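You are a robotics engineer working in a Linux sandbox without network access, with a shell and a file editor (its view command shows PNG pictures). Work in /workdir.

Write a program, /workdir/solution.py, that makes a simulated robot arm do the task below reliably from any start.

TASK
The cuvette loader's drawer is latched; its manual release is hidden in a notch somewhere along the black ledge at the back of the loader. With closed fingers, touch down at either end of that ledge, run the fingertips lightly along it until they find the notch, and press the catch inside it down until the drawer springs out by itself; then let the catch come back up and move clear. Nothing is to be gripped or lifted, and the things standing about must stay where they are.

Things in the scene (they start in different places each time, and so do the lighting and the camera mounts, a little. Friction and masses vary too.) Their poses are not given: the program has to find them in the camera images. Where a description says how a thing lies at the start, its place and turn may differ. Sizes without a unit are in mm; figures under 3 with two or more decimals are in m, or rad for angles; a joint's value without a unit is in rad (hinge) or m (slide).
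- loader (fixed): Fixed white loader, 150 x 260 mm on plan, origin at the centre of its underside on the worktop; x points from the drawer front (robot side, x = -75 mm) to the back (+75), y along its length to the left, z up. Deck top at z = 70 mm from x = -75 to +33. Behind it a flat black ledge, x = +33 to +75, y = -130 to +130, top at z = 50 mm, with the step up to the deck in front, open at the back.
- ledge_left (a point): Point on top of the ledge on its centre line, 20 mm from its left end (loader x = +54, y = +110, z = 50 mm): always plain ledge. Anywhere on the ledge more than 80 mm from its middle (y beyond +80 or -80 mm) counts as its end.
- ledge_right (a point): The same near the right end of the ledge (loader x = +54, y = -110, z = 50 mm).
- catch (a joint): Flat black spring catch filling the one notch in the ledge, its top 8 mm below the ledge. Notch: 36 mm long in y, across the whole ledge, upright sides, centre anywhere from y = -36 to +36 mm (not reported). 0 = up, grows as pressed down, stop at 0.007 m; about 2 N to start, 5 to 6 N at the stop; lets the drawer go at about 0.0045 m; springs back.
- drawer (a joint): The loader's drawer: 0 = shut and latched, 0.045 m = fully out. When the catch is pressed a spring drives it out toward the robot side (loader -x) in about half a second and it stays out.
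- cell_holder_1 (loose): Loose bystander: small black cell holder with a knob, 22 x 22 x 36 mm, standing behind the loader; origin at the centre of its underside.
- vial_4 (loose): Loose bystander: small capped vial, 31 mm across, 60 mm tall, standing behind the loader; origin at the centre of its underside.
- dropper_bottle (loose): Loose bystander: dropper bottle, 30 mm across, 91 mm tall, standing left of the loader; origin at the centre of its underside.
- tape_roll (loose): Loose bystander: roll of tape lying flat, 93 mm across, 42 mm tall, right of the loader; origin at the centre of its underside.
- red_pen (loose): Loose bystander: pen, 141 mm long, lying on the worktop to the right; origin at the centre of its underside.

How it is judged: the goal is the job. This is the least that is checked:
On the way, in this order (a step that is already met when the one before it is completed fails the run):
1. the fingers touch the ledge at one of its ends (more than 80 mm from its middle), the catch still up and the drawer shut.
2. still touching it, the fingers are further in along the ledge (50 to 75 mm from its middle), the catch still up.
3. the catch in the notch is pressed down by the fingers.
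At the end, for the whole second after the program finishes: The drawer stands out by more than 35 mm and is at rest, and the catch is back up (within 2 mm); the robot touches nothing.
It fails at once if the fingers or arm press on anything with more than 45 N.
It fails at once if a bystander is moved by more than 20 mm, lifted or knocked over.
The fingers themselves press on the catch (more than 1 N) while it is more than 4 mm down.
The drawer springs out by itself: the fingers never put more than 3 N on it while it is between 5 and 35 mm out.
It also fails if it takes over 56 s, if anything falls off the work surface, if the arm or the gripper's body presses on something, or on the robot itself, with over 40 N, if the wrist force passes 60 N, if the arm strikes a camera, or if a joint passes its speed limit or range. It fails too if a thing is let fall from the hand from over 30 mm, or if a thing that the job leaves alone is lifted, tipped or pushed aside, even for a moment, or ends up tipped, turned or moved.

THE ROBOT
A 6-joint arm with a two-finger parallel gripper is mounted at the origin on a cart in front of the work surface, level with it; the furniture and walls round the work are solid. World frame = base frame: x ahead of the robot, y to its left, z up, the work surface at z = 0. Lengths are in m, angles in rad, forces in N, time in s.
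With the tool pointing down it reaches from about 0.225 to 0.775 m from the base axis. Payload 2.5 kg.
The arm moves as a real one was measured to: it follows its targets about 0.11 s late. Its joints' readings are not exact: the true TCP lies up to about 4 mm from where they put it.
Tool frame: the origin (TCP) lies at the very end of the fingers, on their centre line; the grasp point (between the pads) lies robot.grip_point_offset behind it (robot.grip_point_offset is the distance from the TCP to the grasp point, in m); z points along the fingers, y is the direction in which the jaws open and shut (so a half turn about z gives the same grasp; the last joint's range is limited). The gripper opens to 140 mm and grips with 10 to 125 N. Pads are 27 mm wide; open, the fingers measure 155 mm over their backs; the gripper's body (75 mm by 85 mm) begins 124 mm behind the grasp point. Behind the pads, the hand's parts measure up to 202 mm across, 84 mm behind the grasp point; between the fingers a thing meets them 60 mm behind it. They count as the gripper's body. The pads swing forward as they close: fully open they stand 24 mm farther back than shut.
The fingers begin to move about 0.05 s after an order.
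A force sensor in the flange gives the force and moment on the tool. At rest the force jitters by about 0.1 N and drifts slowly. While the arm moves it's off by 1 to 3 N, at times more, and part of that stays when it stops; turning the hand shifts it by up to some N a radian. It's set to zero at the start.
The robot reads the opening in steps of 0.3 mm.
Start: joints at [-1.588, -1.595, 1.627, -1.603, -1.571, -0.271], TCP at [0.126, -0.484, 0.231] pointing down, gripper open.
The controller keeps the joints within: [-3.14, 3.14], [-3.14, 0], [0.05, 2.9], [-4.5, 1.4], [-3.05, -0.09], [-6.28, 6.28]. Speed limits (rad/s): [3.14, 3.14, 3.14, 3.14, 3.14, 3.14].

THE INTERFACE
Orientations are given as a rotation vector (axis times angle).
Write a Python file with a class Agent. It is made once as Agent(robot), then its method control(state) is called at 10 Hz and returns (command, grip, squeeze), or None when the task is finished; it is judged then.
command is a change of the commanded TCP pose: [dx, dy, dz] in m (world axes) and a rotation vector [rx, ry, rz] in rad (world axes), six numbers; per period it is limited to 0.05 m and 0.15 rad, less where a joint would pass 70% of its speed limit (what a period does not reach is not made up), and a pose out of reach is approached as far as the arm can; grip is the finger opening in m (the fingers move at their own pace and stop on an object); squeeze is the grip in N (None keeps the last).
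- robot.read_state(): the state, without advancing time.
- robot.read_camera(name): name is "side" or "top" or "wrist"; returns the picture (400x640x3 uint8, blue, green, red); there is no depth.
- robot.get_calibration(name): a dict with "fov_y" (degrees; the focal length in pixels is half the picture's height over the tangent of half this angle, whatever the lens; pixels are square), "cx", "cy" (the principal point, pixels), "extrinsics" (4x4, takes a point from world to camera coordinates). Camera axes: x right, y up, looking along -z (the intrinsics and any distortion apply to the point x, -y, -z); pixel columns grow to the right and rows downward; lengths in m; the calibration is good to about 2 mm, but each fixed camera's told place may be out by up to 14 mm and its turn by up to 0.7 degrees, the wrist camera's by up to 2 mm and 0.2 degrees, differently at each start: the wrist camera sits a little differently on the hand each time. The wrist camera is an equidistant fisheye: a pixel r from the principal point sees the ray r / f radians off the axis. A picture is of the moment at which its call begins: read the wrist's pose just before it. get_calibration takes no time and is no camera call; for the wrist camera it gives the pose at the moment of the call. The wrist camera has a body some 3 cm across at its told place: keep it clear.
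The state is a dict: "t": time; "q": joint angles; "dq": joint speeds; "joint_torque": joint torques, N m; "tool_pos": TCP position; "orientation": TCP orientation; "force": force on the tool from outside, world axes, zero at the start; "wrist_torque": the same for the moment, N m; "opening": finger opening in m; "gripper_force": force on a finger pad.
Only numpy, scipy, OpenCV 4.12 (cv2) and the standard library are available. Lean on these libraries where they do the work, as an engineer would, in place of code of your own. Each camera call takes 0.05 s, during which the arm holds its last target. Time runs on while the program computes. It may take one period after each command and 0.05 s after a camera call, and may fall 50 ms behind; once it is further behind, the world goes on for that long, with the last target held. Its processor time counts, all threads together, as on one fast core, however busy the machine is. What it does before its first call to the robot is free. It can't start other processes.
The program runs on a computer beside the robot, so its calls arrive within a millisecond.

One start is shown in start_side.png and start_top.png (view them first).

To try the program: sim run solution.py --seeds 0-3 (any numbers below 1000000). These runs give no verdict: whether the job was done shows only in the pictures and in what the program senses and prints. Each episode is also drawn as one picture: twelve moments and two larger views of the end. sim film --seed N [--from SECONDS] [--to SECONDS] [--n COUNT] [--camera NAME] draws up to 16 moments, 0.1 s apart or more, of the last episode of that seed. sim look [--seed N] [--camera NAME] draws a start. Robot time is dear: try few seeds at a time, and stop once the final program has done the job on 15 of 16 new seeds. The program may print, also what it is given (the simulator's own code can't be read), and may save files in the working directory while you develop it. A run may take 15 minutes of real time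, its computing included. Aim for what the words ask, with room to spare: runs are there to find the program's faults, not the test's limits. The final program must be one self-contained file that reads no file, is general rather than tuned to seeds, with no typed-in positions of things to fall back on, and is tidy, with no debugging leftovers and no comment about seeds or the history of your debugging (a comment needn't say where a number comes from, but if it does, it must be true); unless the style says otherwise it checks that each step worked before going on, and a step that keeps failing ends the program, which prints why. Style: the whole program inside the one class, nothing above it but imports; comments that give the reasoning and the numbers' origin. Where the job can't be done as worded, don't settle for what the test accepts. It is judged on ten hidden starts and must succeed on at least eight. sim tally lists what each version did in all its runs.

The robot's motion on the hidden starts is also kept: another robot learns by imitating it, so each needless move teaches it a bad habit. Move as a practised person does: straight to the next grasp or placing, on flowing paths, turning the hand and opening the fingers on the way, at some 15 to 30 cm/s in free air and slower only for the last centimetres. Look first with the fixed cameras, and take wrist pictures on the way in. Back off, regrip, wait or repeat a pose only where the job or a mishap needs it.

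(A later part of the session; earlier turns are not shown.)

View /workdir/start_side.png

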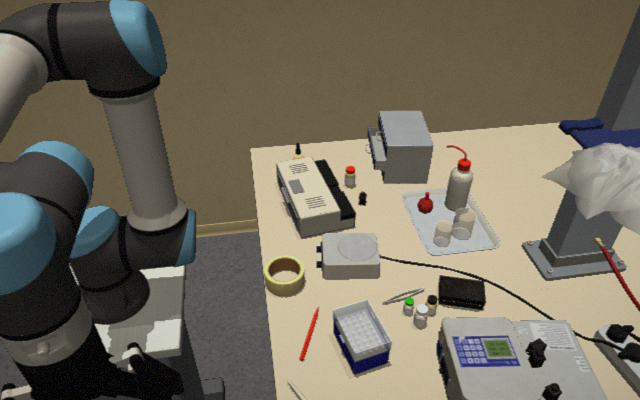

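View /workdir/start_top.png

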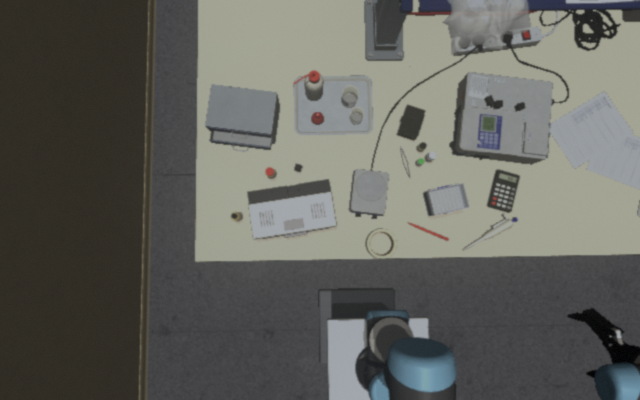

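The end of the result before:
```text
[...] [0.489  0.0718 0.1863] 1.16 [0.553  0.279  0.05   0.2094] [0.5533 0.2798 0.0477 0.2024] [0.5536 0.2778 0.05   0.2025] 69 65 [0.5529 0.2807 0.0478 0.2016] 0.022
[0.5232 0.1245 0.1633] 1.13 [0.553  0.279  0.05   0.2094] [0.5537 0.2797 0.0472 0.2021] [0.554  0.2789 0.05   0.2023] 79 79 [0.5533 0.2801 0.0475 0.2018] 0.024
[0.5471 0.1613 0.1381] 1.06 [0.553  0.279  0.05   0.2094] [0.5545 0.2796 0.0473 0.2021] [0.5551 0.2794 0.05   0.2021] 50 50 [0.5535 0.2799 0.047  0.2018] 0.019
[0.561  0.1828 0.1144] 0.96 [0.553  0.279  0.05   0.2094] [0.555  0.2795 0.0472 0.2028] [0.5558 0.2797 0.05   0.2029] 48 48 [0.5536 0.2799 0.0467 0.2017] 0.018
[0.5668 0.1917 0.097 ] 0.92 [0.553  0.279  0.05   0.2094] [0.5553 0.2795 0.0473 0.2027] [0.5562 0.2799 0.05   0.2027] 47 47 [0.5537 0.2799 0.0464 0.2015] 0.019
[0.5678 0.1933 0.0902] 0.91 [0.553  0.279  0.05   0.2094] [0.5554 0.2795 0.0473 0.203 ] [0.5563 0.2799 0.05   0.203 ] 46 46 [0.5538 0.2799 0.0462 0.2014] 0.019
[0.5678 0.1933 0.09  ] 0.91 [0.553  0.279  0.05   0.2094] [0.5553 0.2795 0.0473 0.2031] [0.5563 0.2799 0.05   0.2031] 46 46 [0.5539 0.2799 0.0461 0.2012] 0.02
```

```bash
cd /workdir; cat dev/vis.py > dev/c1.py; cat >> dev/c1.py <<'E'
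class Agent(Vis):
    def __init__(self, robot):
        self.robot=robot; self.steps=self.run(); self.log=False
    def control(self, st):
        self.state=st
        if self.log:
            r=self.axes(self.pose[3])
            print(round(st['t'],2),((self.target-self.pose[:3])@r*1000).round(2),((st['tool_pos']-self.pose[:3])@r*1000).round(2),(st['force']@r).round(2),round(st['opening'],4))
        return next(self.steps,None)
    def move(self,p,turn=np.zeros(3)):
        d=p-self.target; self.target=p.copy()
        return np.r_[d,turn],0.,40.
    def at(self,x,y,z):
        return self.pose[:3]+self.axes(self.pose[3])@[x,y,z]
    def run(self):
        self.target=start=self.state['tool_pos'].copy()
        hand=R0=Rotation.from_rotvec(self.state['orientation'])
        s,self.pose=self.find_bar(self.look('top'),(.5,0),(.3,.7),np.radians(np.arange(-45,46,3)))
        u=np.linspace(0,1,400)[:,None]; aim=self.pose.copy(); done=0; speed=0; looks=[.28,.14]; rays=[]; prog=0
        while prog<1:
            aim+=.35*(self.pose-aim)
            goal=aim[:3]+self.axes(aim[3])@[.003,-.108,.012]
            above=np.r_[goal[:2],start[2]]
            path=(1-u)**3*start+3*u*(1-u)**2*(start+above)/2+3*u*u*(1-u)*above+u**3*goal
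            arc=np.r_[0,np.cumsum(np.linalg.norm(np.diff(path,axis=0),axis=1))]
            left=(1-prog)*arc[-1]
            speed=min(speed+.07,.3,np.sqrt(2*.3*left+.015**2)-.0)
            speed=min(speed,.015+2.2*left)
            prog=min(1,prog+speed*.1/arc[-1])
            p=np.array([np.interp(prog*arc[-1],arc,c) for c in path.T])
            w=min(prog/.8,1); w=w*w*(3-2*w)
            new=Rotation.from_rotvec(w*(Rotation.from_euler('xz',[np.pi,aim[3]])*R0.inv()).as_rotvec())*R0
            if looks and left<looks[0]:
                looks.pop(0); v=self.look('wrist')
                if not rays: s,self.pose=self.find_bar(v,self.pose[:2],(.045,.045),self.pose[3]+np.radians([-3,0,3]))
                rays.append(self.edge_rays(v,self.pose)); self.pose,res=self.fit(np.vstack(rays),self.pose); print(self.pose,len(res))
                self.log=True
            yield self.move(p,(new*hand.inv()).as_rotvec()); hand=new
        z=.012; F=[]
        for i in range(80):
            F.append(self.state['force'][2])
            if i>3 and F[-1]-np.median(F[2:-1])>2.5: break
            z-=.001 if z>.0055 else .0004
            yield self.move(self.at(.003,-.108,z))
        b=np.median(F[2:-1]); print('bias',b)
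        for i in range(5): yield self.move(self.target)
        y=-.108
        for i in range(40):
            f=self.state['force'][2]-b
            z+=np.clip((f-4)*.00002,-.0003,.0005); y+=.0015
            yield self.move(self.at(.003,y,z))
E
sim run dev/c1.py --seeds 1
```

```text
seed 1: ran (11.55 s)
  peaks (forces smoothed over 0.04 s; joint_speed as a share of its limit): {'wrist_N': 9.66, 'joint_speed': 0.26}
  printed:
    [0.55257402 0.27752807 0.0506908  0.20162428] 69
    2.4 [-118.92 -210.45  144.81] [-137.04 -228.93  150.19] [1.09 2.86 1.61] 0.0
    2.5 [ -98.02 -195.11  137.38] [-118.53 -211.9   144.85] [2.16 5.58 0.18] 0.0
    2.6 [ -77.45 -178.57  128.3 ] [ -98.09 -195.66  137.46] [1.41 5.6  0.38] 0.0
    2.7 [ -57.43 -161.52  117.07] [ -77.58 -179.15  128.28] [1.62 4.08 1.27] 0.0
    2.8 [ -38.79 -145.1   103.31] [ -57.69 -162.31  116.99] [1.75 4.77 1.56] 0.0
    [0.55302205 0.28169095 0.04556072 0.20192055] 138
    2.95 [ -24.87 -135.45   93.1 ] [ -38.37 -147.77  106.45] [-0.3   4.07  1.59] 0.0
    3.05 [ -13.73 -124.51   76.91] [ -25.33 -136.15   93.09] [ 1.95  3.76 -0.27] 0.0
    3.15 [  -6.69 -117.59   62.6 ] [ -14.66 -125.62   77.49] [2.92 5.5  0.48] 0.0
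    3.25 [  -2.45 -113.41   50.56] [  -7.47 -118.37   63.2 ] [ 3.42  5.74 -1.34] 0.0
    3.35 [ 2.0000e-02 -1.1097e+02  4.0760e+01] [  -3.02 -113.89   51.09] [ 0.93  4.51 -0.46] 0.0
    3.45 [   1.42 -109.59   32.97] [  -0.36 -111.26   41.24] [2.01 5.48 0.65] 0.0
    3.55 [   2.2  -108.81   26.84] [   1.19 -109.75   33.44] [ 2.89  5.73 -0.79] 0.0
    3.65 [   2.62 -108.39   22.05] [   2.05 -108.91   27.19] [ 1.9   4.88 -0.86] 0.0
    3.75 [   2.83 -108.18   18.32] [   2.52 -108.44   22.32] [ 3.07  5.23 -0.66] 0.0
    3.85 [   2.94 -108.07   15.41] [   2.76 -108.2    18.52] [ 2.25  5.65 -0.57] 0.0
    3.95 [   2.98 -108.03   13.15] [   2.89 -108.09   15.57] [ 1.73  4.94 -0.17] 0.0
    4.05 [   2.99 -108.02   12.04] [   2.92 -108.04   13.39] [ 1.61  5.58 -0.  ] 0.0
    4.15 [   3. -108.   11.] [   2.96 -108.01   12.08] [ 2.12  5.13 -0.02] 0.0
    4.25 [   3. -108.   10.] [   2.99 -108.     11.01] [ 1.76  4.82 -0.33] 0.0
    4.35 [   3. -108.    9.] [   3.   -108.     10.02] [1.35 5.66 0.21] 0.0
    4.45 [   3. -108.    8.] [   2.99 -108.      9.01] [ 1.23  4.92 -0.19] 0.0
    4.55 [   3. -108.    7.] [   3.   -108.      8.01] [ 1.93  5.04 -0.18] 0.0
    4.65 [   3. -108.    6.] [   3.   -108.01    7.02] [1.64 4.33 0.33] 0.0
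    4.75 [   3. -108.    5.] [   3.   -108.      6.01] [2.01 5.36 0.29] 0.0
    4.85 [   3.  -108.     4.6] [   2.98 -108.      5.12] [2.34 5.02 0.47] 0.0
    4.95 [   3.  -108.     4.2] [   2.99 -108.      4.62] [1.89 4.5  0.52] 0.0
    5.05 [   3.  -108.     3.8] [   2.99 -108.      4.2 ] [1.76 4.83 0.68] 0.0
    5.15 [   3.  -108.     3.4] [   3.   -108.      3.81] [2.08 4.9  1.12] 0.0
    5.25 [   3. -108.    3.] [   3.   -108.      3.41] [1.91 5.22 0.52] 0.0
    5.35 [   3.  -108.     2.6] [   3.   -108.      3.01] [2.04 5.01 0.71] 0.0
    5.45 [   3.  -108.     2.2] [   3.  -108.     2.6] [1.83 4.82 0.84] 0.0
    5.55 [   3.  -108.     1.8] [   3.  -108.     2.2] [2.09 5.   0.99] 0.0
    5.65 [   3.  -108.     1.4] [   3.  -108.     1.8] [1.65 5.1  0.49] 0.0
    5.75 [   3. -108.    1.] [   3.03 -108.01    1.56] [-0.54  5.42  6.39] 0.0
    bias 0.48567660013901115
    5.85 [   3. -108.    1.] [   3.05 -108.      1.53] [-2.34  5.31  9.63] 0.0
    5.95 [   3. -108.    1.] [   3.05 -108.      1.52] [-2.55  5.36  9.41] 0.0
    6.05 [   3. -108.    1.] [   3.05 -108.01    1.53] [-2.4   5.51  9.55] 0.0
    6.15 [   3. -108.    1.] [   3.05 -108.      1.52] [-2.6   5.26  9.67] 0.0
    6.25 [   3. -108.    1.] [   3.05 -108.01    1.53] [-2.51  5.37  9.73] 0.0
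    6.35 [   3.  -106.5    1.1] [   3.04 -107.86    1.53] [-2.44  2.41  8.32] 0.0
    6.45 [   3.   -105.      1.18] [   3.22 -107.06    1.57] [1.29 1.51 4.76] 0.0
    6.55 [   3.   -103.5     1.19] [   3.3  -105.53    1.57] [2.53 2.19 4.09] 0.0
    6.65 [   3.   -102.      1.18] [   3.31 -104.03    1.57] [2.49 1.89 3.99] 0.0
    6.75 [   3.   -100.5     1.17] [   3.31 -102.53    1.57] [2.39 1.74 4.08] 0.0
    6.85 [  3.   -99.     1.16] [   3.32 -101.05    1.57] [2.37 2.15 3.78] 0.0
    6.95 [  3.   -97.5    1.15] [  3.33 -99.56   1.57] [2.34 2.04 4.06] 0.0
    7.05 [  3.   -96.     1.14] [  3.33 -98.07   1.57] [3.03 0.93 3.64] 0.0
    7.15 [  3.   -94.5    1.12] [  3.34 -96.58   1.56] [2.12 1.42 4.41] 0.0
    7.25 [  3.   -93.     1.12] [  3.35 -95.09   1.56] [1.53 1.01 4.12] 0.0
    7.35 [  3.   -91.5    1.11] [  3.36 -93.59   1.56] [1.24 0.65 4.42] 0.0
    7.45 [  3.   -90.     1.11] [  3.36 -92.1    1.56] [1.73 1.1  4.5 ] 0.0
    7.55 [  3.   -88.5    1.11] [  3.36 -90.6    1.55] [1.37 1.03 4.36] 0.0
    7.65 [  3.   -87.     1.11] [  3.36 -89.1    1.55] [2.01 0.7  4.34] 0.0
    7.75 [  3.   -85.5    1.11] [  3.37 -87.6    1.56] [2.14 0.35 5.16] 0.0
    7.85 [  3.   -84.     1.12] [  3.36 -86.1    1.55] [2.01 1.53 4.55] 0.0
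    7.95 [  3.   -82.5    1.12] [  3.36 -84.59   1.55] [2.61 0.63 4.62] 0.0
    8.05 [  3.   -81.     1.12] [  3.35 -83.08   1.55] [2.11 1.36 4.41] 0.0
    8.15 [  3.   -79.5    1.12] [  3.35 -81.58   1.55] [2.47 1.17 4.89] 0.0
    8.25 [  3.   -78.     1.13] [  3.35 -80.08   1.55] [1.87 1.58 4.26] 0.0
    8.35 [  3.   -76.5    1.13] [  3.35 -78.57   1.55] [1.74 0.99 4.31] 0.0
    8.45 [  3.   -75.     1.12] [  3.35 -77.07   1.55] [2.25 1.41 3.81] 0.0
    8.55 [  3.   -73.5    1.11] [  3.36 -75.58   1.55] [1.81 1.56 4.68] 0.0
    8.65 [  3.   -72.     1.11] [  3.36 -74.09   1.55] [1.64 1.37 4.27] 0.0
    8.75 [  3.   -70.5    1.11] [  3.36 -72.58   1.54] [2.12 1.27 4.43] 0.0
    8.85 [  3.   -69.     1.11] [  3.36 -71.09   1.55] [1.95 1.29 4.56] 0.0
    8.95 [  3.   -67.5    1.11] [  3.37 -69.58   1.55] [1.65 1.39 4.11] 0.0
    9.05 [  3.  -66.    1.1] [  3.36 -68.08   1.54] [2.31 1.14 4.01] 0.0
    9.15 [  3.   -64.5    1.09] [  3.37 -66.59   1.54] [2.26 0.66 4.88] 0.0
    9.25 [  3.  -63.    1.1] [  3.37 -65.1    1.54] [2.56 1.19 4.64] 0.0
    9.35 [  3.  -61.5   1.1] [  3.37 -63.59   1.54] [1.81 1.29 4.5 ] 0.0
    9.45 [  3.  -60.    1.1] [  3.36 -62.08   1.54] [1.88 1.2  4.36] 0.0
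    9.55 [  3.  -58.5   1.1] [  3.36 -60.56   1.54] [2.44 1.69 4.44] 0.0
    9.65 [  3.  -57.    1.1] [  3.36 -59.05   1.53] [2.32 1.21 4.62] 0.0
    9.75 [  3.  -55.5   1.1] [  3.36 -57.54   1.53] [2.11 1.71 5.17] 0.0
    9.85 [  3.   -54.     1.12] [  3.35 -56.03   1.51] [1.45 1.54 4.4 ] 0.0
    9.95 [  3.   -52.5    1.11] [  3.34 -54.49   1.51] [1.37 1.81 3.35] 0.0
    10.05 [  3.   -51.     1.09] [  3.31 -52.96   1.48] [2.3  2.08 4.05] 0.0
    10.15 [  3.   -49.5    1.08] [  3.3  -51.43   1.46] [2.34 1.94 3.9 ] 0.0
    10.25 [  3.   -48.     1.07] [  3.23 -49.86   1.36] [2.24 1.53 2.87] 0.0
seed 1 drawn, picture: /workdir/pics/film_10_1.png
1 run
```

```bash
cd /workdir; cat > solution.py <<'E'
import cv2
import numpy as np
from scipy.optimize import least_squares
from scipy.spatial.transform import Rotation


class Agent:
    """Opens the cuvette loader's drawer by feeling for the catch in its ledge.

    The top camera finds the black ledge roughly and the wrist camera refines that
    on the way in. The closed fingers land on the right end (the one nearer the
    arm's start), slide until the ledge falls away, and press the catch while the
    side camera watches the drawer.

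    The ledge frame has the loader's axes and its origin in the middle of the
    ledge's top; self.pose holds its world x, y, z and yaw. Units are m, N, s, rad.
    Each step of the job is a generator that yields one command per period.
    """

    class Failed(Exception):
        """A step did not work; the message says why."""

    PERIOD = 0.1

    # From the task description.
    LEDGE_Z = 0.050
    LEDGE_HALF = (0.021, 0.130)
    STEP_HEIGHT = 0.020         # the deck above the ledge
    FRONT_X = -0.129            # the loader's front in the ledge frame
    NOTCH_HALF = 0.018
    NOTCH_RANGE = 0.036         # of the notch's centre, either way
    CATCH_DEPTH = 0.008

    # The jaws shut along the ledge, so the tips' thin side (14 mm in the wrist
    # pictures) meets the 36 mm notch and their 27 mm width lies across the ledge.
    TIP_HALF = 0.007
    TRACK_X = 0.003             # behind the centre line: 10 mm between pads and step
    LANDING_Y = -0.105          # midway along the end zone, 80 to 130 mm out

    # Arm and ledge together measured 10 to 17 N/mm, and a stop takes up to two
    # periods, so the landing has to be slow to stay near 10 N.
    LANDING_SPEED = 0.005
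    HOVER = 0.005               # covers the 4 mm that the TCP may be out by
    SLIDE_FORCE = 4.0           # light, yet above the moving sensor's 1 to 3 N error
    SLIDE_GIVE = 0.0004         # how far the arm was measured to yield under that force
    SLIDE_SPEED = 0.035         # stops within the 11 mm from notch edge to centre

    def __init__(self, robot):
        self.robot = robot
        self.state = None
        self.target = None      # the commanded TCP position
        self.pose = None
        self.force_zero = np.zeros(3)
        self.ledge_level = 0.0  # the ledge's top as felt, in the ledge frame
        self.steps = self.job()

    def control(self, state):
        self.state = state
        return next(self.steps, None)

    # ---- The job ----

    def job(self):
        self.target = np.array(self.state["tool_pos"])
        try:
            self.pose = self.find_ledge(self.look("top"), (0.5, 0.0), (0.3, 0.7),
                                        np.radians(np.arange(-45, 46, 3)))
            yield from self.approach()
            yield from self.touch_down()
            notch_y = yield from self.feel_for_notch()
            yield from self.press_catch(notch_y)
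        except self.Failed as reason:
            print("Stopped:", reason)
        else:
            print("Done: the drawer is out.")
        if self.pose is not None:
            yield from self.move_clear()

    def approach(self):
        """One curve from the start to just above the ledge's end, turning on the way."""
        start = self.target
        hand = first_hand = Rotation.from_rotvec(self.state["orientation"])
        u = np.linspace(0, 1, 400)[:, None]
        looks = [0.28, 0.15]    # path left at each wrist picture: ledge in view, fingers off it
        rays = np.empty((0, 9))
        aim, progress, speed, forces = self.pose.copy(), 0.0, 0.0, []
        while progress < 1:
            aim += 0.4 * (self.pose - aim)      # corrections bend the path gradually
            # A cubic Bezier curve that leaves level, high over the things on the
            # bench, and arrives upright, clear of the step.
            goal = self.to_world([self.TRACK_X, self.LANDING_Y, self.HOVER], aim)
            above = np.r_[goal[:2], start[2]]
            path = ((1 - u) ** 3 * start + 1.5 * u * (1 - u) ** 2 * (start + above)
                    + 3 * u ** 2 * (1 - u) * above + u ** 3 * goal)
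            arc = np.r_[0, np.cumsum(np.linalg.norm(np.diff(path, axis=0), axis=1))]
            left = (1 - progress) * arc[-1]
            speed = min(speed + 0.07, 0.3, np.sqrt(0.45 * left), self.LANDING_SPEED + 4.5 * left)
            progress = min(1.0, progress + speed * self.PERIOD / arc[-1])
            point = np.array([np.interp(progress * arc[-1], arc, c) for c in path.T])

            # Tool x along loader x puts the camera behind the ledge, looking back at it.
            whole_turn = Rotation.from_euler("xz", [np.pi, aim[3]]) * first_hand.inv()
            share = self.ease(progress / 0.8)
            next_hand = Rotation.from_rotvec(share * whole_turn.as_rotvec()) * first_hand
            turn, hand = (next_hand * hand.inv()).as_rotvec(), next_hand

            if looks and left < looks[0]:
                looks.pop(0)
                rays = self.refine_ledge(rays)
            yield self.command(point, turn)

            # Turning the hand shifts the force reading, so zero it anew on the way down.
            if len(forces) >= 4 and np.linalg.norm(self.load()) > 15:
                raise self.Failed("the hand met something on the way in")
            forces.append(self.state["force"])
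            self.force_zero = np.median(forces[-4:], axis=0)
        if self.state["opening"] > 0.003:
            raise self.Failed("the fingers did not close")

    def touch_down(self):
        """Sink until the ledge pushes back."""
        z, free = self.HOVER, [self.force_zero]
        while self.load()[2] < 2.5 or self.give() < self.LANDING_SPEED * self.PERIOD:
            if z < -0.010:
                raise self.Failed("there is no ledge where the cameras saw it")
            if self.load()[2] < 1.5:
                free.append(self.state["force"])
                self.force_zero = np.median(free[-5:], axis=0)
            z -= self.LANDING_SPEED * self.PERIOD
            yield self.go(self.LANDING_Y, z)
        self.ledge_level = self.tip()[2]

    def feel_for_notch(self):
        """Slide along the ledge until the tips sink into the notch; returns its centre's y."""
        play = self.NOTCH_HALF - self.TIP_HALF
        y, z, speed = self.LANDING_Y, self.ledge_level - self.SLIDE_GIVE, 0.0
        last_touch = y
        while y < self.NOTCH_RANGE + play:
            speed = min(speed + 0.012, self.SLIDE_SPEED)
            y += speed * self.PERIOD
            yield self.go(y, z)
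            tip, load = self.tip(), self.load()
            if np.linalg.norm(load) > 25:
                raise self.Failed("the fingers ran into something on the ledge")
            if self.give() > 0.3 * self.SLIDE_GIVE:
                # On the ledge. The gain is about a third of the measured compliance,
                # which is stable with the arm's lag.
                last_touch = tip[1]
                self.ledge_level = tip[2]
                z += 2.5e-5 * (load[2] - self.SLIDE_FORCE)
                z = np.clip(z, tip[2] - 2 * self.SLIDE_GIVE, tip[2] - 0.6 * self.SLIDE_GIVE)
                continue
            # Unsupported: the heel has left the ledge since the last reading.
            centre = max(y, (last_touch + tip[1]) / 2 + play)
            if (yield from self.sink(centre)):
                return centre
            y, z, speed = self.to_ledge(self.target)[1], self.tip()[2] - self.SLIDE_GIVE, 0.0
        raise self.Failed("no notch was felt along the ledge")

    def sink(self, centre):
        """Coast to the notch's supposed centre while sinking; False if the ledge is still there."""
        _, y, z = self.to_ledge(self.target)
        drop = 0.0003
        while self.tip()[2] > self.ledge_level - 0.002:
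            y += 0.5 * (centre - y)
            z -= drop
            yield self.go(y, z)
            if self.load()[2] > self.SLIDE_FORCE and self.give() > drop + 0.0002:
                return False
            drop = min(drop + 0.0003, 0.001)
        return True

    def press_catch(self, centre):
        """Press the catch and hold it down until the drawer is seen to stand out."""
        _, y, z = self.to_ledge(self.target)
        catch_top = self.ledge_level - self.CATCH_DEPTH
        shut = self.drawer_patch()
        # The drawer is let go at 4.5 mm and the stop is at 7 mm: aim between the
        # two, and go on to the stop only if the drawer stays in.
        for travel in (0.0062, 0.0075):
            bottom = catch_top - travel
            while z > bottom and self.load()[2] < 10:
                y += 0.5 * (centre - y)
                z = max(bottom, z - np.clip(0.4 * (z - bottom), 0.0005, 0.0025))
                yield self.go(y, z)
            for _ in range(6):
                yield self.go(y, z)
                if self.drawer_is_out(shut):
                    return
        depth = 1000 * (catch_top - self.tip()[2])
        raise self.Failed(f"the drawer stayed in with the catch {depth:.1f} mm down")

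    def move_clear(self):
        """Rise straight up, gently at first, so that the catch follows the tips back up."""
        start = self.target
        rise = max(0.0, self.LEDGE_Z + 0.08 - start[2])
        for share in np.linspace(0, 1, 11)[1:]:
            yield self.command(start + [0, 0, rise * self.ease(share)])

    # ---- Frames, motion and touch ----

    @staticmethod
    def ease(share):
        share = min(share, 1.0)
        return share ** 2 * (3 - 2 * share)

    @staticmethod
    def axes(pose):
        return Rotation.from_euler("z", pose[3]).as_matrix()

    def to_world(self, points, pose=None):
        pose = self.pose if pose is None else pose
        return points @ self.axes(pose).T + pose[:3]

    def to_ledge(self, points, pose=None):
        pose = self.pose if pose is None else pose
        return (points - pose[:3]) @ self.axes(pose)

    def command(self, point, turn=(0, 0, 0)):
        """The command that takes the TCP's target to a world point, fingers closed."""
        step, self.target = point - self.target, point
        return np.r_[step, turn], 0.0, 40.0

    def go(self, y, z):
        return self.command(self.to_world([self.TRACK_X, y, z]))

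    def tip(self):
        return self.to_ledge(self.state["tool_pos"])

    def load(self):
        """The contact force on the fingers, in ledge axes."""
        return (self.state["force"] - self.force_zero) @ self.axes(self.pose)

    def give(self):
        """How far the tips are held above their target: a sign of contact that does not drift."""
        return self.state["tool_pos"][2] - self.target[2]

    # ---- Vision ----

    def look(self, name):
        calibration = self.robot.get_calibration(name)
        image = self.robot.read_camera(name)
        extrinsics = np.asarray(calibration["extrinsics"])
        return {
            # The brightest channel, so that only black things count as dark.
            "grey": image.max(axis=2).astype(np.float32),
            "extrinsics": extrinsics,
            "eye": np.linalg.inv(extrinsics)[:3, 3],
            "focal": image.shape[0] / 2 / np.tan(np.radians(calibration["fov_y"]) / 2),
            "centre": np.array([calibration["cx"], calibration["cy"]]),
            "fisheye": name == "wrist",
        }

    @staticmethod
    def sample(view, points):
        """The picture's brightness at a 2-D array of world points."""
        p = (points @ view["extrinsics"][:3, :3].T + view["extrinsics"][:3, 3]) * [1, -1, -1]
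        radius = np.hypot(p[..., 0], p[..., 1]) + 1e-12
        scale = np.arctan2(radius, p[..., 2]) / radius if view["fisheye"] else 1 / p[..., 2]
        pixels = view["focal"] * p[..., :2] * scale[..., None] + view["centre"]
        return cv2.remap(view["grey"], pixels.astype(np.float32), None, cv2.INTER_LINEAR,
                         borderMode=cv2.BORDER_REPLICATE)

    def find_ledge(self, view, middle, span, yaws):
        """The pose of the best ledge-sized dark bar with a light rim within middle +- span."""
        cell, half, rim_width = 0.004, 40, 0.02
        grid = np.arange(-half, half + 1) * cell
        u, v = np.meshgrid(grid, grid, indexing="ij")
        xs, ys = (m + np.arange(-s - half * cell, s + half * cell, cell) for m, s in zip(middle, span))
        plane = np.dstack(np.broadcast_arrays(xs[:, None], ys[None], self.LEDGE_Z))
        plan = np.log(self.sample(view, plane) + 10)    # ratios do not depend on the lighting
        best_score, best_pose = -np.inf, None
        for yaw in yaws:
            outside = np.maximum(abs(u * np.cos(yaw) + v * np.sin(yaw)) - self.LEDGE_HALF[0],
                                 abs(v * np.cos(yaw) - u * np.sin(yaw)) - self.LEDGE_HALF[1])
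            bar, rim = outside < 0, (outside >= 0) & (outside < rim_width)
            template = (rim / rim.sum() - bar / bar.sum()).astype(np.float32)
            _, score, _, (j, i) = cv2.minMaxLoc(cv2.matchTemplate(plan, template, cv2.TM_CCORR))
            if score > best_score:
                best_score, best_pose = score, np.array([xs[i + half], ys[j + half], self.LEDGE_Z, yaw])
        if best_score < 0.4:    # the ledge was measured to score about 0.8 to 1.2
            raise self.Failed("the ledge is not to be seen")
        return best_pose

    def refine_ledge(self, rays):
        """Add a wrist picture's edge rays to the earlier ones and fit the pose to them all."""
        view = self.look("wrist")
        if not len(rays):
            # The top camera's 14 mm and 0.7 degrees make up to 30 mm on the bench.
            self.pose = self.find_ledge(view, self.pose[:2], (0.045, 0.045),
                                        self.pose[3] + np.radians([-3, 0, 3]))
        rays = np.vstack([rays, self.edge_rays(view)])
        eye, direction = rays[:, :3], rays[:, 3:6]
        axis, place, height = rays[:, 6].astype(int), rays[:, 7], rays[:, 8]

        def misses(pose):
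            hits = eye + direction * ((pose[2] + height - eye[:, 2]) / direction[:, 2])[:, None]
            off_edge = self.to_ledge(hits, pose)[np.arange(len(rays)), axis] - place
            # The pictures fix the height only weakly, so it is held near the given one.
            return np.r_[off_edge, np.full(16, 0.15 * (pose[2] - self.LEDGE_Z))]

        fit = least_squares(misses, self.pose, loss="cauchy", f_scale=0.001, x_scale=[1, 1, 1, 10])
        if np.sum(abs(fit.fun[:len(rays)]) < 0.002) < max(25, len(rays) / 2):
            raise self.Failed("the wrist picture does not fit the ledge")
        self.pose = fit.x
        return rays

    def edge_rays(self, view):
        """Rays through the black ledge's outline: rows of eye, direction, axis, place, height."""
        eye = self.to_ledge(view["eye"])
        across = np.arange(-20, 21) * 0.0005
        rows = []
        # The step's face is black too, so the front outline is the deck's edge.
        for axis, sign, height in ((0, -1, self.STEP_HEIGHT), (0, 1, 0), (1, 1, 0), (1, -1, 0)):
            half = self.LEDGE_HALF[axis]
            if height == 0 and sign * eye[axis] > half + 0.01:
                continue    # a black side face shows here and hides the top's edge
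            along = np.linspace(-0.12, 0.12, 30) if axis == 0 else np.linspace(-0.008, 0.016, 10)
            points = np.full((len(along), len(across), 3), float(height))
            points[..., axis] = sign * (half + across)
            points[..., 1 - axis] = along[:, None]
            points = self.to_world(points)
            profiles = cv2.GaussianBlur(self.sample(view, points), (5, 1), 1) + 10
            for line, profile in zip(points, profiles):
                # The relative rise tells the black edge from a shadow's edge beyond it.
                rise = np.gradient(profile)
                k = 5 + np.argmax((rise / profile)[5:-5])
                if profile[k + 5] > 1.4 * profile[k - 5]:
                    edge = np.average(line[k - 4:k + 6], axis=0,
                                      weights=np.maximum(rise[k - 4:k + 6], 1e-6) ** 2)
                    rows.append([*view["eye"], *(edge - view["eye"]), axis, sign * half, height])
        return np.reshape(rows, (-1, 9))

    def drawer_patch(self):
        self.look("side")
        self.n = 0

    def drawer_is_out(self, shut):
        self.look("side")
        self.n += 1
        return self.n >= 6
E
cat > dev/wrap.py <<'E'

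Base=Agent
import pickle,time
class Agent(Base):
    VERBOSE=__V__
    def __init__(s,r):
        super().__init__(r); s.pics=[]; s.rows=[]; s.ph=''
        outer=s
        class P:
            def get_calibration(_,n): return r.get_calibration(n)
            def read_camera(_,n):
                c=r.get_calibration(n); im=r.read_camera(n); outer.pics.append((n,outer.state['t'],im,c)); return im
        s.robot=P()
    def control(s,st):
        s.state=st
        if s.pose is not None:
            g=s.steps; 
            while g.gi_yieldfrom is not None: g=g.gi_yieldfrom
            ph=g.gi_code.co_name
            row=(round(st['t'],2),ph,(s.to_ledge(s.target)*1000).round(2),(s.tip()*1000).round(2),s.load().round(1),round(s.give()*1000,2)); s.rows.append(row)
            np.set_printoptions(suppress=True,precision=4)
            if (s.VERBOSE and s.tip()[2]<.04) or ph!=s.ph: print(*row)
            s.ph=ph
        out=super().control(st)
        if out is None:
            print('pose',s.pose,'level',round(s.ledge_level*1000,2),'abs',round((s.ledge_level+s.pose[2])*1000,1))
            pickle.dump(dict(pics=s.pics,pose=s.pose,rows=s.rows),open('/workdir/dev/r_%d.pkl'%(time.time()*1000),'wb'))
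        return out
E
cat > dev/mk.sh <<'E'
(cat solution.py; sed "s/__V__/$1/" dev/wrap.py) > dev/dbg.py
E
sh dev/mk.sh 1; sim run dev/dbg.py --seeds 1
```

```text
seed 1: ran (12.0 s)
  peaks (forces smoothed over 0.04 s; joint_speed as a share of its limit): {'wrist_N': 9.15, 'joint_speed': 0.26}
  printed:
    0.15 approach [-570.4 -670.2  181.2] [-574.39 -674.12  181.15] [-0.8  0.  -0.2] -0.05
    3.45 approach [   1.84 -106.18   23.79] [  -0.54 -108.51   35.88] [-0.2  0.7  1. ] 12.09
    3.55 approach [   2.66 -105.36   14.89] [   1.47 -106.45   24.41] [ 0.3  0.3 -1.1] 9.52
    3.65 approach [   2.9  -105.12    9.95] [   2.36 -105.5    15.78] [-0.6 -0.7 -0.6] 5.83
    3.75 approach [   2.96 -105.04    7.23] [   2.76 -105.16   10.5 ] [ 1.1  0.  -0.1] 3.27
    3.85 approach [   2.99 -105.02    5.73] [   2.86 -105.05    7.5 ] [-0.2  0.3  0.2] 1.77
    3.95 approach [   2.99 -105.01    5.03] [   2.93 -105.02    5.9 ] [-0.6 -0.4  0.8] 0.87
    4.05 touch_down [   3.  -105.     4.5] [   2.96 -105.01    5.07] [-0.3  0.4  0.5] 0.57
    4.15 touch_down [   3. -105.    4.] [   2.99 -105.      4.51] [ 0.1 -0.   0.1] 0.51
    4.25 touch_down [   3.  -105.     3.5] [   3. -105.    4.] [-0.2 -0.2 -0.2] 0.5
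    4.35 touch_down [   3. -105.    3.] [   3.  -105.     3.5] [-0.5  0.5  0.3] 0.5
    4.45 touch_down [   3.  -105.     2.5] [   3. -105.    3.] [-0.5 -0.2 -0.2] 0.5
    4.55 touch_down [   3. -105.    2.] [   3.   -105.      2.51] [ 0.2 -0.2 -0.2] 0.51
    4.65 touch_down [   3.  -105.     1.5] [   3. -105.    2.] [-0.2 -0.6  0.4] 0.5
    4.75 touch_down [   3. -105.    1.] [   3.   -105.      1.51] [0.2 0.4 0.3] 0.51
    4.85 touch_down [   3.  -105.     0.5] [   3.03 -105.01    1.14] [-2.2  0.2  6.3] 0.64
    4.95 feel_for_notch [   3.   -103.8     0.74] [   3.05 -104.9     1.12] [-3.9 -2.3  8.3] 0.38
    5.05 feel_for_notch [   3.   -101.4     0.85] [   3.19 -104.09    1.17] [-0.6 -3.2  3.9] 0.32
    5.15 feel_for_notch [  3.   -97.9    0.85] [   3.27 -101.64    1.17] [ 0.6 -3.   3.9] 0.32
    5.25 feel_for_notch [  3.   -94.4    0.85] [  3.27 -98.36   1.18] [ 0.3 -2.3  2.6] 0.33
    5.35 feel_for_notch [  3.   -90.9    0.81] [  3.27 -94.88   1.17] [ 0.2 -3.7  3.3] 0.36
    5.45 feel_for_notch [  3.   -87.4    0.79] [  3.29 -91.42   1.17] [ 0.  -4.   3.5] 0.37
    5.55 feel_for_notch [  3.   -83.9    0.78] [  3.3  -87.93   1.16] [ 0.8 -3.7  3.7] 0.38
    5.65 feel_for_notch [  3.   -80.4    0.77] [  3.31 -84.44   1.16] [ 0.  -3.5  2.8] 0.38
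    5.75 feel_for_notch [  3.   -76.9    0.74] [  3.32 -80.95   1.15] [ 0.6 -3.2  3.8] 0.41
    5.85 feel_for_notch [  3.   -73.4    0.74] [  3.33 -77.47   1.14] [ 0.1 -4.   3.8] 0.41
    5.95 feel_for_notch [  3.   -69.9    0.73] [  3.34 -73.97   1.15] [-0.5 -3.2  3.5] 0.42
    6.05 feel_for_notch [  3.   -66.4    0.72] [  3.35 -70.49   1.14] [ 0.6 -4.2  4.4] 0.43
    6.15 feel_for_notch [  3.   -62.9    0.73] [  3.36 -66.98   1.14] [ 0.2 -3.5  3.7] 0.41
    6.25 feel_for_notch [  3.   -59.4    0.72] [  3.35 -63.49   1.14] [ 0.  -3.1  4.3] 0.42
    6.35 feel_for_notch [  3.   -55.9    0.73] [  3.35 -59.97   1.13] [-0.5 -3.7  3.1] 0.4
    6.45 feel_for_notch [  3.   -52.4    0.71] [  3.34 -56.43   1.12] [ 0.5 -3.5  3.5] 0.42
    6.55 feel_for_notch [  3.   -48.9    0.69] [  3.33 -52.9    1.09] [ 1.2 -2.5  3.5] 0.4
    6.65 feel_for_notch [  3.   -45.4    0.68] [  3.21 -49.22   0.95] [ 0.8 -4.   3.5] 0.27
    6.75 feel_for_notch [  3.   -41.9    0.67] [  3.24 -45.8    0.95] [ 0.6 -2.9  2.8] 0.29
    6.85 feel_for_notch [  3.   -38.4    0.64] [  3.24 -42.32   0.95] [ 0.6 -2.2  2.3] 0.31
    6.95 feel_for_notch [  3.  -34.9   0.6] [  3.26 -38.85   0.94] [ 0.4 -2.6  3.3] 0.34
    7.05 feel_for_notch [  3.   -31.4    0.58] [  3.29 -35.38   0.93] [ 1.3 -4.   2.6] 0.36
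    7.15 feel_for_notch [  3.   -27.9    0.54] [  3.3  -31.89   0.92] [ 0.2 -3.1  3.7] 0.38
    7.25 feel_for_notch [  3.   -24.4    0.53] [  3.32 -28.4    0.91] [-0.3 -3.7  3.3] 0.37
    7.35 feel_for_notch [  3.   -20.9    0.52] [  3.32 -24.89   0.89] [-0.5 -4.   3.7] 0.37
    7.45 feel_for_notch [  3.   -17.4    0.51] [  3.29 -21.33   0.85] [ 0.2 -2.7  3.2] 0.34
    7.55 feel_for_notch [  3.   -13.9    0.49] [  3.06 -17.51   0.6 ] [-0.2 -0.8 -0.2] 0.11
    7.65 sink [  3.   -11.16   0.19] [  3.02 -14.11   0.45] [ 0.6 -1.2 -0.1] 0.26
    7.75 sink [ 3.   -9.79 -0.41] [  3.01 -11.48   0.14] [ 0.6 -1.3  0.9] 0.55
    7.85 sink [ 3.   -9.11 -1.31] [ 3.   -9.96 -0.46] [ 0.4 -0.2  0.3] 0.85
    7.95 sink [ 3.   -8.76 -2.31] [ 3.   -9.19 -1.32] [ 0.9 -1.1  0.4] 0.99
    8.1 press_catch [ 3.   -8.59 -4.81] [ 3.04 -8.75 -2.71] [ 0.5 -0.9  1.1] 2.1
    8.2 press_catch [ 3.   -8.51 -7.31] [ 3.03 -8.61 -4.82] [1.  0.1 0.2] 2.49
    8.3 press_catch [ 3.   -8.46 -9.73] [ 3.03 -8.52 -7.23] [-0.9 -0.6  4.7] 2.49
    8.4 press_catch [  3.    -8.44 -11.18] [ 3.07 -8.5  -9.26] [-1.  -0.9  4.9] 1.92
    8.5 press_catch [  3.    -8.43 -12.05] [  3.08  -8.49 -10.71] [-1.2 -0.9  5.2] 1.33
    8.6 press_catch [  3.    -8.43 -12.57] [  3.1   -8.49 -11.68] [-1.1 -0.3  3.8] 0.89
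    8.7 press_catch [  3.    -8.42 -13.07] [  3.11  -8.49 -12.26] [-1.4 -0.8  4.3] 0.81
    8.8 press_catch [  3.    -8.42 -13.35] [  3.11  -8.48 -12.72] [-1.4 -0.6  4.2] 0.63
    8.9 press_catch [  3.    -8.42 -13.35] [  3.12  -8.48 -12.98] [-1.3 -0.7  5.1] 0.37
    9.05 press_catch [  3.    -8.42 -13.35] [  3.12  -8.48 -13.03] [-1.5 -0.7  4.8] 0.32
    9.2 press_catch [  3.    -8.42 -13.35] [  3.12  -8.48 -13.04] [-1.5 -0.6  4.6] 0.31
    9.35 press_catch [  3.    -8.42 -13.35] [  3.12  -8.48 -13.04] [-1.5 -0.9  4.7] 0.31
    9.5 press_catch [  3.    -8.42 -13.35] [  3.12  -8.48 -13.03] [-1.4 -0.5  4.7] 0.32
    9.65 press_catch [  3.    -8.42 -13.35] [  3.12  -8.48 -13.03] [-1.4 -0.8  4.7] 0.32
    Done: the drawer is out.
    9.8 move_clear [  3.    -8.42 -10.63] [  3.06  -8.48 -12.55] [-1.7 -1.   4.5] -1.92
    9.9 move_clear [ 3.   -8.42 -3.23] [ 3.02 -8.49 -9.49] [-0.6 -0.6  1.5] -6.27
    10.0 move_clear [ 3.   -8.42  7.68] [ 2.89 -8.45 -2.56] [ 0.9 -0.2 -1.5] -10.24
    10.1 move_clear [ 3.   -8.42 20.93] [ 2.93 -8.43  8.  ] [ 1.2 -0.5 -0.9] -12.93
    10.2 move_clear [ 3.   -8.42 35.34] [ 3.02 -8.42 20.98] [ 1.1 -0.2  0.1] -14.36
    10.3 move_clear [ 3.   -8.42 49.75] [ 3.08 -8.42 35.15] [ 1.8 -1.3 -0.6] -14.6
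    pose [0.553  0.2814 0.046  0.2017] level 0.85 abs 46.8
seed 1 drawn, picture: /workdir/pics/film_11_1.png
1 run
```

View /workdir/pics/film_11_1.png

```bash
cd /workdir; cat > dev/v3.py <<'E'
import pickle,glob,cv2,numpy as np
d=pickle.load(open(sorted(glob.glob('dev/r_*.pkl'))[-1],'rb'))
S=[p for p in d['pics'] if p[0]=='side'];print([p[1] for p in S])
L=[cv2.resize(S[i][2][130:260,230:390],None,fx=4,fy=4,interpolation=cv2.INTER_CUBIC) for i in (0,1,2,-1)]
cv2.imwrite('dev/w.png',np.vstack([np.hstack(L[:2]),np.hstack(L[2:])]))
E
python3 dev/v3.py
```

View /workdir/dev/w.png

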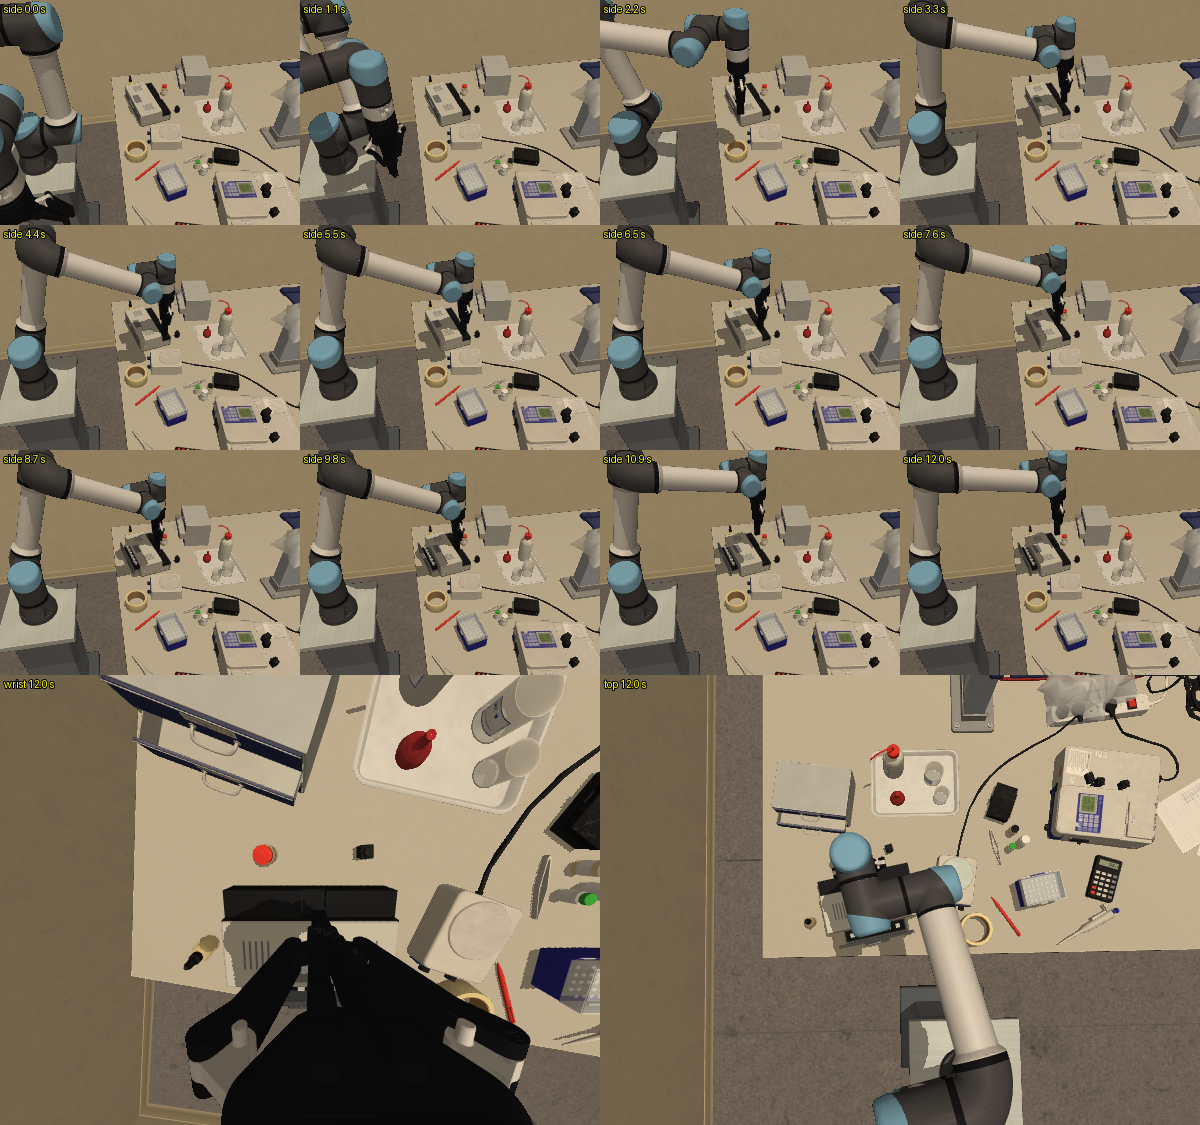

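```text
[7.95, 8.9, 9.05, 9.2, 9.35, 9.5, 9.65]
```

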